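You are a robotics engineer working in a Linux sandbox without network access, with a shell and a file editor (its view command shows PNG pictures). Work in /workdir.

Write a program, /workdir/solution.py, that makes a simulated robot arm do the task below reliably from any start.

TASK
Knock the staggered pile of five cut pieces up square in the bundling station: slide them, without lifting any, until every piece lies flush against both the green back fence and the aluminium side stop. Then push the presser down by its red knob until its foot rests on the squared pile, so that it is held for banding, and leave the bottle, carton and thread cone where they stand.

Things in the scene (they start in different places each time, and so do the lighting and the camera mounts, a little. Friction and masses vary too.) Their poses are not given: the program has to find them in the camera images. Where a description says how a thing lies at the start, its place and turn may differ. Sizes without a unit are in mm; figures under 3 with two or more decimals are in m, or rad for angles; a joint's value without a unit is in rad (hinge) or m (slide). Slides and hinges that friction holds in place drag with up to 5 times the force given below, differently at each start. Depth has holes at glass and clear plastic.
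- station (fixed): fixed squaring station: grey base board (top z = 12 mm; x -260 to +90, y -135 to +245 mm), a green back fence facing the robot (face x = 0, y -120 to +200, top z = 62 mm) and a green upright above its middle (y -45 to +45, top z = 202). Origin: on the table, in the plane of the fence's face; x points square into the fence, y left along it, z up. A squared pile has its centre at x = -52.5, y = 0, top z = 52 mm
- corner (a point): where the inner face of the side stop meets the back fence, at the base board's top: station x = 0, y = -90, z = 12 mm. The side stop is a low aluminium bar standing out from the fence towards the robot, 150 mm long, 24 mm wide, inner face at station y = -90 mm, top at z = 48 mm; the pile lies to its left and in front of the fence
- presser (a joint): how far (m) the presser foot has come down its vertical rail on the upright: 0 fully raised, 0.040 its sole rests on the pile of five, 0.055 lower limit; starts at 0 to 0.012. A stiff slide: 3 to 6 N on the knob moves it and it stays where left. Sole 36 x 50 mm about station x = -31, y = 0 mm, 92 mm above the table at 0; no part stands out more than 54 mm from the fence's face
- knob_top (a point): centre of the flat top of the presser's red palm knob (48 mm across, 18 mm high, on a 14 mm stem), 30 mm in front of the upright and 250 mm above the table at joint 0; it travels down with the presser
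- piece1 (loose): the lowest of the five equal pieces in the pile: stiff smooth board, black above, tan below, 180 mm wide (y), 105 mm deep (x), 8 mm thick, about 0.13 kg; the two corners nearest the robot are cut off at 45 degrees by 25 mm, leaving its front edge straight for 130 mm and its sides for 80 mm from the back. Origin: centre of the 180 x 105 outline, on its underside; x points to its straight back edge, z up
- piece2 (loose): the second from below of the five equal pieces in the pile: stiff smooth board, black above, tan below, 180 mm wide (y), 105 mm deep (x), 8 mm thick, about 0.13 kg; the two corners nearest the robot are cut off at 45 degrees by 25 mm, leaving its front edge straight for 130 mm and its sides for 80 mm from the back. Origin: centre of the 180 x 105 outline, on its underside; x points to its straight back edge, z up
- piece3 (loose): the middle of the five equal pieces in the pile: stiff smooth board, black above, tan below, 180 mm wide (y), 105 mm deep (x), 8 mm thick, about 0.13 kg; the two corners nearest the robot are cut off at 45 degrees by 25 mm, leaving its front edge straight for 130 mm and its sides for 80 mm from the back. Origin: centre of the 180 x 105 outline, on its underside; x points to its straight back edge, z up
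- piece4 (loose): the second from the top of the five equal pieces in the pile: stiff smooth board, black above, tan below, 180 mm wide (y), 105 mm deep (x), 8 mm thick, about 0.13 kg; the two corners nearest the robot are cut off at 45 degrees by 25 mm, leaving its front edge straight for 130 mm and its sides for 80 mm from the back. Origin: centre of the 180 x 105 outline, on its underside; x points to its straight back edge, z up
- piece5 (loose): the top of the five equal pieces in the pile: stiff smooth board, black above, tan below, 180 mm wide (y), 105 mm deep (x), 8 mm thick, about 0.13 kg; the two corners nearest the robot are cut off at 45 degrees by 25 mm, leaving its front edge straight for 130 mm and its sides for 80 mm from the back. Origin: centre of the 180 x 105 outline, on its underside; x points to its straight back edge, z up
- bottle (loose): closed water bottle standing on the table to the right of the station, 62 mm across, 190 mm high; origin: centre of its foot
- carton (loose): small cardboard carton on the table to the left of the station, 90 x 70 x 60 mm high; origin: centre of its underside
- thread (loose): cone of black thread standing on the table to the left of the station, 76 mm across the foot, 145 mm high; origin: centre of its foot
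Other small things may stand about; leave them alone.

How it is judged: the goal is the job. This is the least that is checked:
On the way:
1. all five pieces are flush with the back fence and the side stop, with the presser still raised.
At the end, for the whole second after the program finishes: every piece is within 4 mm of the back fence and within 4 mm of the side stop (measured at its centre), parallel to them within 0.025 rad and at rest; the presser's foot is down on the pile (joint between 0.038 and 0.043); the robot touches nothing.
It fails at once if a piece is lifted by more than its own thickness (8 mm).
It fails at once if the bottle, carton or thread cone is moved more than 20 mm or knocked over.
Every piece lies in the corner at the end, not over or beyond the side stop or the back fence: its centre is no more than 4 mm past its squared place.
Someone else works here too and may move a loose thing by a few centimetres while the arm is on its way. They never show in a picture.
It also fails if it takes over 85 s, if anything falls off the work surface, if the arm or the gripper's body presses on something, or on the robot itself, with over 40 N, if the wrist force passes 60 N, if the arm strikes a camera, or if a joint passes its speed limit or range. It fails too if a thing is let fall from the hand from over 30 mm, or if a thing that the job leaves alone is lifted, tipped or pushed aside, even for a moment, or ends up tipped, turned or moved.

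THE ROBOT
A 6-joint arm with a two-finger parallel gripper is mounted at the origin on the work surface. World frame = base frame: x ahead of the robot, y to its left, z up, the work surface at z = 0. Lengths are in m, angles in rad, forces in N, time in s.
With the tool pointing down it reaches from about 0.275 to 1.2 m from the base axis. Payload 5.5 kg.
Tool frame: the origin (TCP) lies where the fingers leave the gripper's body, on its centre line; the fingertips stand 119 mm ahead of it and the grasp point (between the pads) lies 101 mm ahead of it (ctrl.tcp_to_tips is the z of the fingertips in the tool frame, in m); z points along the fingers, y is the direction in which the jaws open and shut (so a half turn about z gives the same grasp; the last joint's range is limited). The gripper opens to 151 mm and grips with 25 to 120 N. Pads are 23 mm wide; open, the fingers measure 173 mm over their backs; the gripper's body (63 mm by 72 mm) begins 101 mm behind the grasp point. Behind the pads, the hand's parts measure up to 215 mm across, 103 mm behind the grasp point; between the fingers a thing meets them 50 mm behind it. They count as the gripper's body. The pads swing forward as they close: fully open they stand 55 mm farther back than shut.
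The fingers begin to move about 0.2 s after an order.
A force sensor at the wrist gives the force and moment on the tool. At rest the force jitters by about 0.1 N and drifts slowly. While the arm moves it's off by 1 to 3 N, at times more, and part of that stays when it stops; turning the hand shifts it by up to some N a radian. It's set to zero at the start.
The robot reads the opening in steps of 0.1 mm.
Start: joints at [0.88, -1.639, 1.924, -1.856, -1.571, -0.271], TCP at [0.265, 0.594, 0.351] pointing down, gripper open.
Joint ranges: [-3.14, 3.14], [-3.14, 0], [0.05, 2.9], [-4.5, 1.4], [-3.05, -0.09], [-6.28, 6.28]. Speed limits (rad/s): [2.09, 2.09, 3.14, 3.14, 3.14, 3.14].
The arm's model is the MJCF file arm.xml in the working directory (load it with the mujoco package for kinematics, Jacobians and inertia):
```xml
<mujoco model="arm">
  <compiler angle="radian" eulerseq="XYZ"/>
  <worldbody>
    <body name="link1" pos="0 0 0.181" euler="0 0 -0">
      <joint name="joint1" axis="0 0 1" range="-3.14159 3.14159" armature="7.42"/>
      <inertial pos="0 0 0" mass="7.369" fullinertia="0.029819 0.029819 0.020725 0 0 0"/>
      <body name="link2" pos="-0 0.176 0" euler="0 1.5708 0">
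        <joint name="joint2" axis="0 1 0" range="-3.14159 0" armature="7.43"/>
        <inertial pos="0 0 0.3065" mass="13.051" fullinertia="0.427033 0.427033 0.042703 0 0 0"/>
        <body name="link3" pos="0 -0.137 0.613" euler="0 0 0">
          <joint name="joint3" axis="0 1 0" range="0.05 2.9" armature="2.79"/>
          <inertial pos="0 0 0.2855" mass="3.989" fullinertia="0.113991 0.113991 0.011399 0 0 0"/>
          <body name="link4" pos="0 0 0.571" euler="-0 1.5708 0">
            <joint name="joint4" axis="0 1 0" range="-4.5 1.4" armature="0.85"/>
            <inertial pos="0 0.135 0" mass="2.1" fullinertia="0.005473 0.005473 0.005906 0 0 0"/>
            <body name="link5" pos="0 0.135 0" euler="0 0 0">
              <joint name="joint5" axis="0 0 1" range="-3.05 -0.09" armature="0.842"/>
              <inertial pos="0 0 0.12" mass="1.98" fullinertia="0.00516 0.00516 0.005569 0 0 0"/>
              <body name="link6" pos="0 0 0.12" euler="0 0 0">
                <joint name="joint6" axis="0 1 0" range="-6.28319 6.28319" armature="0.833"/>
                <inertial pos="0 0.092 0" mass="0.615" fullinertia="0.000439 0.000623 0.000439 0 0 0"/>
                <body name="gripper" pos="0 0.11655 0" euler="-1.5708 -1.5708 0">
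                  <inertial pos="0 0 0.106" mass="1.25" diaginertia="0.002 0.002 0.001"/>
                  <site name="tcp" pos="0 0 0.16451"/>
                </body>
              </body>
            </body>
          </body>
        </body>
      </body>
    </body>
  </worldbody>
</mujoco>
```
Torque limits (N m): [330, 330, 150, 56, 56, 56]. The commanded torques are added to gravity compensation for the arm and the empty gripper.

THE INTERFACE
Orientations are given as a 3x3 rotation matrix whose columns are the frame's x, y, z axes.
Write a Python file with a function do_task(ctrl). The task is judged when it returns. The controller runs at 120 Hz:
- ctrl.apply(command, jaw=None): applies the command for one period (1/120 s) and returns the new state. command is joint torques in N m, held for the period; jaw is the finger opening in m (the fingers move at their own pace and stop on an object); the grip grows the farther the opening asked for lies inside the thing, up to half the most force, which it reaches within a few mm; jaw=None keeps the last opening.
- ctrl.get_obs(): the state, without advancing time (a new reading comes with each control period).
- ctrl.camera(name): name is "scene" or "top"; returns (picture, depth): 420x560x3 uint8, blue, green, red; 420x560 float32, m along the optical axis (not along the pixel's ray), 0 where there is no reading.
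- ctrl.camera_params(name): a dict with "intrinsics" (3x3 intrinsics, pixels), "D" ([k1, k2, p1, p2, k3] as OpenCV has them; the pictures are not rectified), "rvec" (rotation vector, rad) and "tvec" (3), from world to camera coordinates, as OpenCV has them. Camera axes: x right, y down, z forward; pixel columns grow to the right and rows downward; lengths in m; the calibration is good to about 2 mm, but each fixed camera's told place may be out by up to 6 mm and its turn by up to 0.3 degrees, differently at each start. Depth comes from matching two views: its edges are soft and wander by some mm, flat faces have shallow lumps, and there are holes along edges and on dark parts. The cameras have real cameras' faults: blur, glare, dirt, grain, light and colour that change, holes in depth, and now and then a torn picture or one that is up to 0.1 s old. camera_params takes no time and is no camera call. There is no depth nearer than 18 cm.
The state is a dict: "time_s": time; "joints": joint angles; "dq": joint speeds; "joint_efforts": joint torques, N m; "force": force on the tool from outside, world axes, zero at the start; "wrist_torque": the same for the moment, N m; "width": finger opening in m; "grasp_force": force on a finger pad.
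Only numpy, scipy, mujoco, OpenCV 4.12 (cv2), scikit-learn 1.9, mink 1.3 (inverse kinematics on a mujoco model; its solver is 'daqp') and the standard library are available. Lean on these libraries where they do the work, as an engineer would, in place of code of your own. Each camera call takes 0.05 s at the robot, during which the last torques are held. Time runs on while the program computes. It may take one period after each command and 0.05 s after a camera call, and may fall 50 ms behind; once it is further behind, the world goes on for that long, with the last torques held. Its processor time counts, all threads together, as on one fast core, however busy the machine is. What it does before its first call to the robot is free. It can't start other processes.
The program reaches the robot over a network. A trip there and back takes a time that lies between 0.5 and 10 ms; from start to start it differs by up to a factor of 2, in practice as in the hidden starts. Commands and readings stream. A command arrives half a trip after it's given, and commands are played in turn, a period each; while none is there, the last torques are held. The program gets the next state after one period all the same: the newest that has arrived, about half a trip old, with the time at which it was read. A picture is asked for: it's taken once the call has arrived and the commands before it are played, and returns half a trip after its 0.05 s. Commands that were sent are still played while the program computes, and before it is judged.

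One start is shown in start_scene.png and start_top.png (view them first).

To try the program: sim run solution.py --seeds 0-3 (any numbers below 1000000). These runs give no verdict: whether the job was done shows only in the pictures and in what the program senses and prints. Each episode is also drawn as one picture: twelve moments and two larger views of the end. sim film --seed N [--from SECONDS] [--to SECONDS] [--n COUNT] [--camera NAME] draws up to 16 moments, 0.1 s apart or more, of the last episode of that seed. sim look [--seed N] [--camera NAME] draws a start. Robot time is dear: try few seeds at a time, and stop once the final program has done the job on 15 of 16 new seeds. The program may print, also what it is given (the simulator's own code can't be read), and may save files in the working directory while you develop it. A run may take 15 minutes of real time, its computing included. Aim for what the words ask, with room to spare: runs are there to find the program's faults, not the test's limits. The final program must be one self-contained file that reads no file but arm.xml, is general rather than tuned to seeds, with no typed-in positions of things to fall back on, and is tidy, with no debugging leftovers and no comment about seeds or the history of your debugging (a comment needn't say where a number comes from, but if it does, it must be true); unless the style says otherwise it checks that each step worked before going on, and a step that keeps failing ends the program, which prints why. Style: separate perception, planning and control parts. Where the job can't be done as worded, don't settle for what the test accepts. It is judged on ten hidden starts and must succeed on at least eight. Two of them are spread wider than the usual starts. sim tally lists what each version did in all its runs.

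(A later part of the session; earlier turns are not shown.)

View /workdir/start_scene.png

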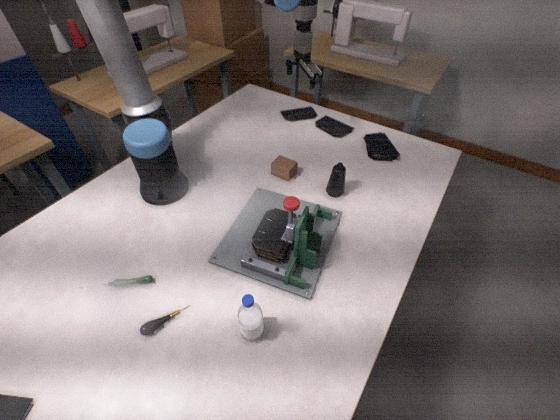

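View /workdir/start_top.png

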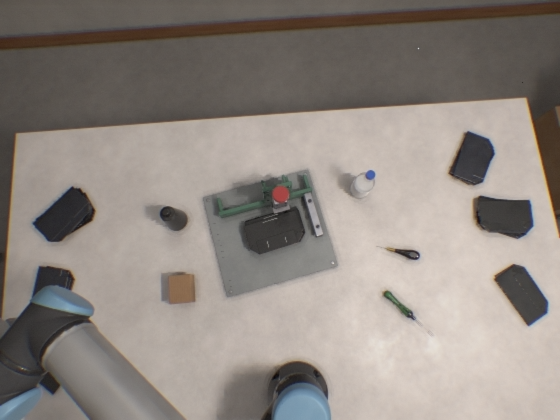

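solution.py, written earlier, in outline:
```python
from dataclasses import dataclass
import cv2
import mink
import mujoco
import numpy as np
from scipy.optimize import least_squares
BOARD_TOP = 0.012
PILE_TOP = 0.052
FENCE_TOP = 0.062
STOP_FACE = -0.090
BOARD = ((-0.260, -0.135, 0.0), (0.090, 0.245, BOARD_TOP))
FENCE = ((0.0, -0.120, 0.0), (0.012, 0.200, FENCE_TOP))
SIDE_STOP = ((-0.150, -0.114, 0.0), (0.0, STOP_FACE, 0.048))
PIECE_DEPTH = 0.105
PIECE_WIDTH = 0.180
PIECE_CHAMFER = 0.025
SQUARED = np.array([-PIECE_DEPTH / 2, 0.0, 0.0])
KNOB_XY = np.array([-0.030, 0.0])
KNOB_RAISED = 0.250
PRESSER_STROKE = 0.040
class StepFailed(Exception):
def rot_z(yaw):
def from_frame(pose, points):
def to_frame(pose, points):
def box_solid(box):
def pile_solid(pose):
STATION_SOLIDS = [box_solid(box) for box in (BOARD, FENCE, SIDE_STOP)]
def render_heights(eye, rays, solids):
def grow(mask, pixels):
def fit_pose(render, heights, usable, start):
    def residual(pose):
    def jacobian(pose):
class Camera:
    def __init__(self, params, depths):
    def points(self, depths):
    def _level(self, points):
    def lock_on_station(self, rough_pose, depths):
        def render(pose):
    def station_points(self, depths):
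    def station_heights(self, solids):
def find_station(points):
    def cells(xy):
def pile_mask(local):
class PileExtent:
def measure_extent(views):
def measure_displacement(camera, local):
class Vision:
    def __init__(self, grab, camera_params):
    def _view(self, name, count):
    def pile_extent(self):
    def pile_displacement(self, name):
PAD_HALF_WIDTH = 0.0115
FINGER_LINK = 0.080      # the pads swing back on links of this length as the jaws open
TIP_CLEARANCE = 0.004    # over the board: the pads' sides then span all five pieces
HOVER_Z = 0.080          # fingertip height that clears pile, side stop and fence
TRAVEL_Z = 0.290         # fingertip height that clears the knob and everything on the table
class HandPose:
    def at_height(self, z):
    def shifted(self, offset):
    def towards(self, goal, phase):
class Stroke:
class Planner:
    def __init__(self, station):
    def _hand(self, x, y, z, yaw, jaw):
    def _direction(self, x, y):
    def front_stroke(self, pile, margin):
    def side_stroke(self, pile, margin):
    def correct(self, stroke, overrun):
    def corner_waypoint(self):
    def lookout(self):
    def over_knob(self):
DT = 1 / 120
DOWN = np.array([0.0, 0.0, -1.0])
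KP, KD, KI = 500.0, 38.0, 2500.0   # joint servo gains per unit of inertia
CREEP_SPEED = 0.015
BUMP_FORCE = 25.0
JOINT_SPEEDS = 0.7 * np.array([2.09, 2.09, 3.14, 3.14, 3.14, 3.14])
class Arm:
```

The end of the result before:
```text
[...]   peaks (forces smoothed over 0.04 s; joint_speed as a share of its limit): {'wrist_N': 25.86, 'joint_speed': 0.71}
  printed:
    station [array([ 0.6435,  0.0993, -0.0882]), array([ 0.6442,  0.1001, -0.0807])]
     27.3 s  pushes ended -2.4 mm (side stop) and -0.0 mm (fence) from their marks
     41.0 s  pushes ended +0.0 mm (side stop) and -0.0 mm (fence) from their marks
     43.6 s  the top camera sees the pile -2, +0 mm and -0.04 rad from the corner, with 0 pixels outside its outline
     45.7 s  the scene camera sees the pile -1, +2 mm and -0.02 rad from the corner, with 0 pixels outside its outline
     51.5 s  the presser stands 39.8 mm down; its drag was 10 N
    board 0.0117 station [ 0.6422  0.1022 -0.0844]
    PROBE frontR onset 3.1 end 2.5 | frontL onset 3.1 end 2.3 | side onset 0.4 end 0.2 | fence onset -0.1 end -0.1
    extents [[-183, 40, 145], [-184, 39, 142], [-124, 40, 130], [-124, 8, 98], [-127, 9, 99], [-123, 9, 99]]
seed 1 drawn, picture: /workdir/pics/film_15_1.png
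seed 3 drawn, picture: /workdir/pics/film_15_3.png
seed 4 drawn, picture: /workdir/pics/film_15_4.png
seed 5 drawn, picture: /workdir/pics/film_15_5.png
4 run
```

```bash
cd /workdir; cat > exp.py <<'E'

def do_task(ctrl):
    global MAX_ROUNDS,REPEATABILITY
    job=Job(ctrl);arm,pl=job.arm,job.planner
    job.stop_felt=True;REPEATABILITY=.01
    job.square_pile();P=PAD_HALF_WIDTH
    def pr(nm,y,z,jaw,F):
        x=-.105-P;h=pl._hand(x-.007,y,z,0,jaw);arm.move(h.at_height(arm.target.tip[2]));arm.move(h);arm.hold(.4);arm.tare();D=pl._direction(1,0);n=len(LOG)
        arm.push(D,F,.02,dwell=.1);arm.relax();L=np.array(LOG[n:]);g=(pl._hand(x,y,z,0,0).tip-L[:,4:7])@D*1e3;f=-L[:,7:10]@D
        k=np.argmax(g<4);print(nm,z,jaw,' '.join('%.1f:%.1f/%.0f'%(a,b,c) for a,b,c in zip(g[k::7],f[k::7],L[k::7,9])))
        arm.move(h,guarded=False)
    pr('pre',0,.026,0,8);pr('pre',0,.016,0,8);pr('pre',0,.014,0,8);pr('pre',0,.026,0,8)
    job.travel(pl.over_knob());job.press()
    pr('post',0,.026,0,8);pr('post',0,.016,.06,8);pr('post',0,.016,0,8);pr('post',0,.014,0,16);pr('post',0,.014,.06,16)
    arm.move(arm.target.at_height(TRAVEL_Z))
E
cat dev.py exp.py > e1.py; sim run e1.py --seeds 4
```

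```text
seed 4: stopped at 55.14 s: the force at the wrist passed 60 N (55.14 s, 0.51 s of it while the program computed)
  peaks (forces smoothed over 0.04 s; joint_speed as a share of its limit): {'wrist_N': 91.28, 'joint_speed': 0.69}
  printed:
     28.0 s  pushes ended -0.2 mm (side stop) and -0.0 mm (fence) from their marks
    pre 0.026 0 3.9:-0.1/0 3.0:-0.2/0 2.2:-0.1/0 1.3:0.1/0 0.4:0.1/0 0.1:4.8/5 0.1:3.9/-0 0.1:6.0/-0 0.1:7.5/0 0.1:8.9/-0
    pre 0.016 0 4.0:0.1/0 3.1:0.4/-0 2.2:0.3/-0 1.4:0.2/-0 0.6:0.3/-0 0.1:4.5/3 0.1:3.4/-2 0.1:5.8/-1 0.1:7.4/-1 0.1:8.3/-2
    pre 0.014 0 4.0:-0.0/-0 3.1:0.0/0 2.3:0.2/0 1.4:0.0/-0 0.6:0.3/-0 0.1:5.9/5 0.1:3.9/-1 0.1:5.3/-0 0.1:7.5/-0 0.1:8.7/-0
    pre 0.026 0 4.0:-0.3/0 3.1:-0.1/0 2.2:-0.2/0 1.3:-0.2/0 0.5:0.4/0 0.1:5.4/5 0.1:3.5/-1 0.1:5.7/-0 0.1:7.1/-0 0.1:8.5/-1
     44.5 s  the presser stands 39.8 mm down; its drag was 10 N
    post 0.026 0 3.9:0.3/-0 3.0:0.1/-0 2.2:0.2/-0 1.8:5.3/5 1.9:3.7/-2 1.9:5.7/-1 1.8:7.5/-1 1.8:8.7/-1
    post 0.016 0.06 3.9:-0.2/0 3.0:-0.6/-0 2.1:-0.5/-0 1.9:5.2/5 1.9:4.0/-1 1.8:6.6/1 1.8:8.0/1
    post 0.016 0 4.0:0.1/0 3.1:0.3/0 2.3:0.3/1 1.8:5.5/5 1.9:3.7/0 1.8:5.9/0 1.8:7.3/0 1.8:8.6/0
    post 0.014 0 4.0:0.5/-0 3.1:0.3/-0 2.3:0.1/-0 1.9:6.0/5 1.9:4.7/-0 1.8:7.5/0 1.8:10.0/1 1.7:11.9/-0 1.6:12.5/-2 1.0:13.2/-1 0.3:13.7/-1 0.1:19.4/6
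seed 4 drawn, picture: /workdir/pics/film_16_4.png
1 run
```

```bash
cd /workdir; cat > exp.py <<'E'

def do_task(ctrl):
    global MAX_ROUNDS,REPEATABILITY,CREEP_SPEED
    job=Job(ctrl);arm,pl=job.arm,job.planner
    job.stop_felt=True;REPEATABILITY=.01
    job.square_pile();P=PAD_HALF_WIDTH;IM=[]
    def snap(nm):
        fr=[]
        for k in range(4):
            arm.rest(.1);fr+=[ctrl.camera('scene')[0] for i in range(2)]
        IM.append((nm,np.median(fr,0).astype(np.float32)));print(nm,round(arm.time(),1),round(1e3*(rz-arm.tip()[2]),2),arm.contact().round(1))
    rz=KNOB_RAISED+job.board_z-BOARD_TOP
    snap('hover');job.travel(pl.over_knob());snap('over');arm.move(pl.over_knob().at_height(rz+.008));arm.tare()
    arm.push(DOWN,45,.028);arm.relax();snap('20')
    arm.push(DOWN,45,arm.tip()[2]-rz+.038);arm.relax();snap('38')
    CREEP_SPEED=.003;n=len(LOG)
    arm.push(DOWN,45,arm.tip()[2]-rz+.0393);arm.relax();snap('39.3')
    CREEP_SPEED=.006
    arm.push(DOWN,15,.003,dwell=.05);snap('15N');arm.relax();snap('rel')
    CREEP_SPEED=.015
    arm.push(DOWN,25,.003,dwell=.15);snap('25N');arm.relax();snap('rel')
    arm.move(pl.over_knob());snap('up')
    x=-.105-P;h=pl._hand(x-.007,0,.016,0,0);job.travel(h);arm.hold(.4);arm.tare();D=pl._direction(1,0)
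    arm.push(D,8,.02,dwell=.1);print('gap',(pl._hand(x,0,.016,0,0).tip-arm.tip())@D*1e3);arm.relax();arm.move(h)
    pickle.dump((IM,job.vision.cameras['scene'].station,ctrl.camera_params('scene'),np.array(LOG)),open('/workdir/im.pk','wb'))
E
cat dev.py exp.py > e1.py; sim run e1.py --seeds 4; cat > a8.py <<'E'
import pickle;from solution import *
IM,st,P,L=pickle.load(open('im.pk','rb'));out=[]
for nm,im in IM:
    y,x=np.mgrid[.06:-.12:-.0005,-.14:-.02:.0005];X=from_frame(st,np.dstack([x,y,0*x+.052]).reshape(-1,3))
    uv=cv2.projectPoints(X,P['rvec'],P['tvec'],P['intrinsics'],P['D'])[0].reshape(*x.shape,2).astype(np.float32)
    o=cv2.remap(im,uv,None,cv2.INTER_CUBIC);g=o.mean(2);r=[]
    for a,b in((40,110),(150,220)):
        p=g[a:b,40:110].mean(0);p=(p-p[-12:].mean())/(p[:12].mean()-p[-12:].mean());r.append(round(-120+p.sum()*.5,2))
    print(nm,r);out.append(np.clip(o*1.6,0,255).astype(np.uint8))
cv2.imwrite('v.png',np.vstack([np.hstack(out[:5]),np.hstack(out[5:])]))
E
python3 a8.py
```

View /workdir/v.png

```text
seed 4: stopped at 41.65 s: the force at the wrist passed 60 N (41.65 s, 0.51 s of it while the program computed)
  peaks (forces smoothed over 0.04 s; joint_speed as a share of its limit): {'wrist_N': 60.45, 'joint_speed': 0.69}
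  printed:
     28.0 s  pushes ended -0.2 mm (side stop) and -0.0 mm (fence) from their marks
    hover 28.7 170.11 [ 0.3 -0.4  0.5]
    over 31.3 -40.23 [ 0.1 -0.5  0.3]
    20 34.9 20.2 [ 0.   0.1 -0.1]
    38 37.3 37.82 [-0.2  0.3 -0.4]
    39.3 38.8 39.3 [-0.   0.1 -0.2]
    15N 40.1 39.8 [-16.1   5.   37.7]
    rel 41.0 39.69 [-1.1  0.1  2.9]
seed 4 drawn, picture: /workdir/pics/film_17_4.png
1 run
Traceback (most recent call last):
  File "/workdir/a8.py", line 2, in <module>
    IM,st,P,L=pickle.load(open('im.pk','rb'));out=[]
                          ~~~~^^^^^^^^^^^^^^
FileNotFoundError: [Errno 2] No such file or directory: 'im.pk'
```

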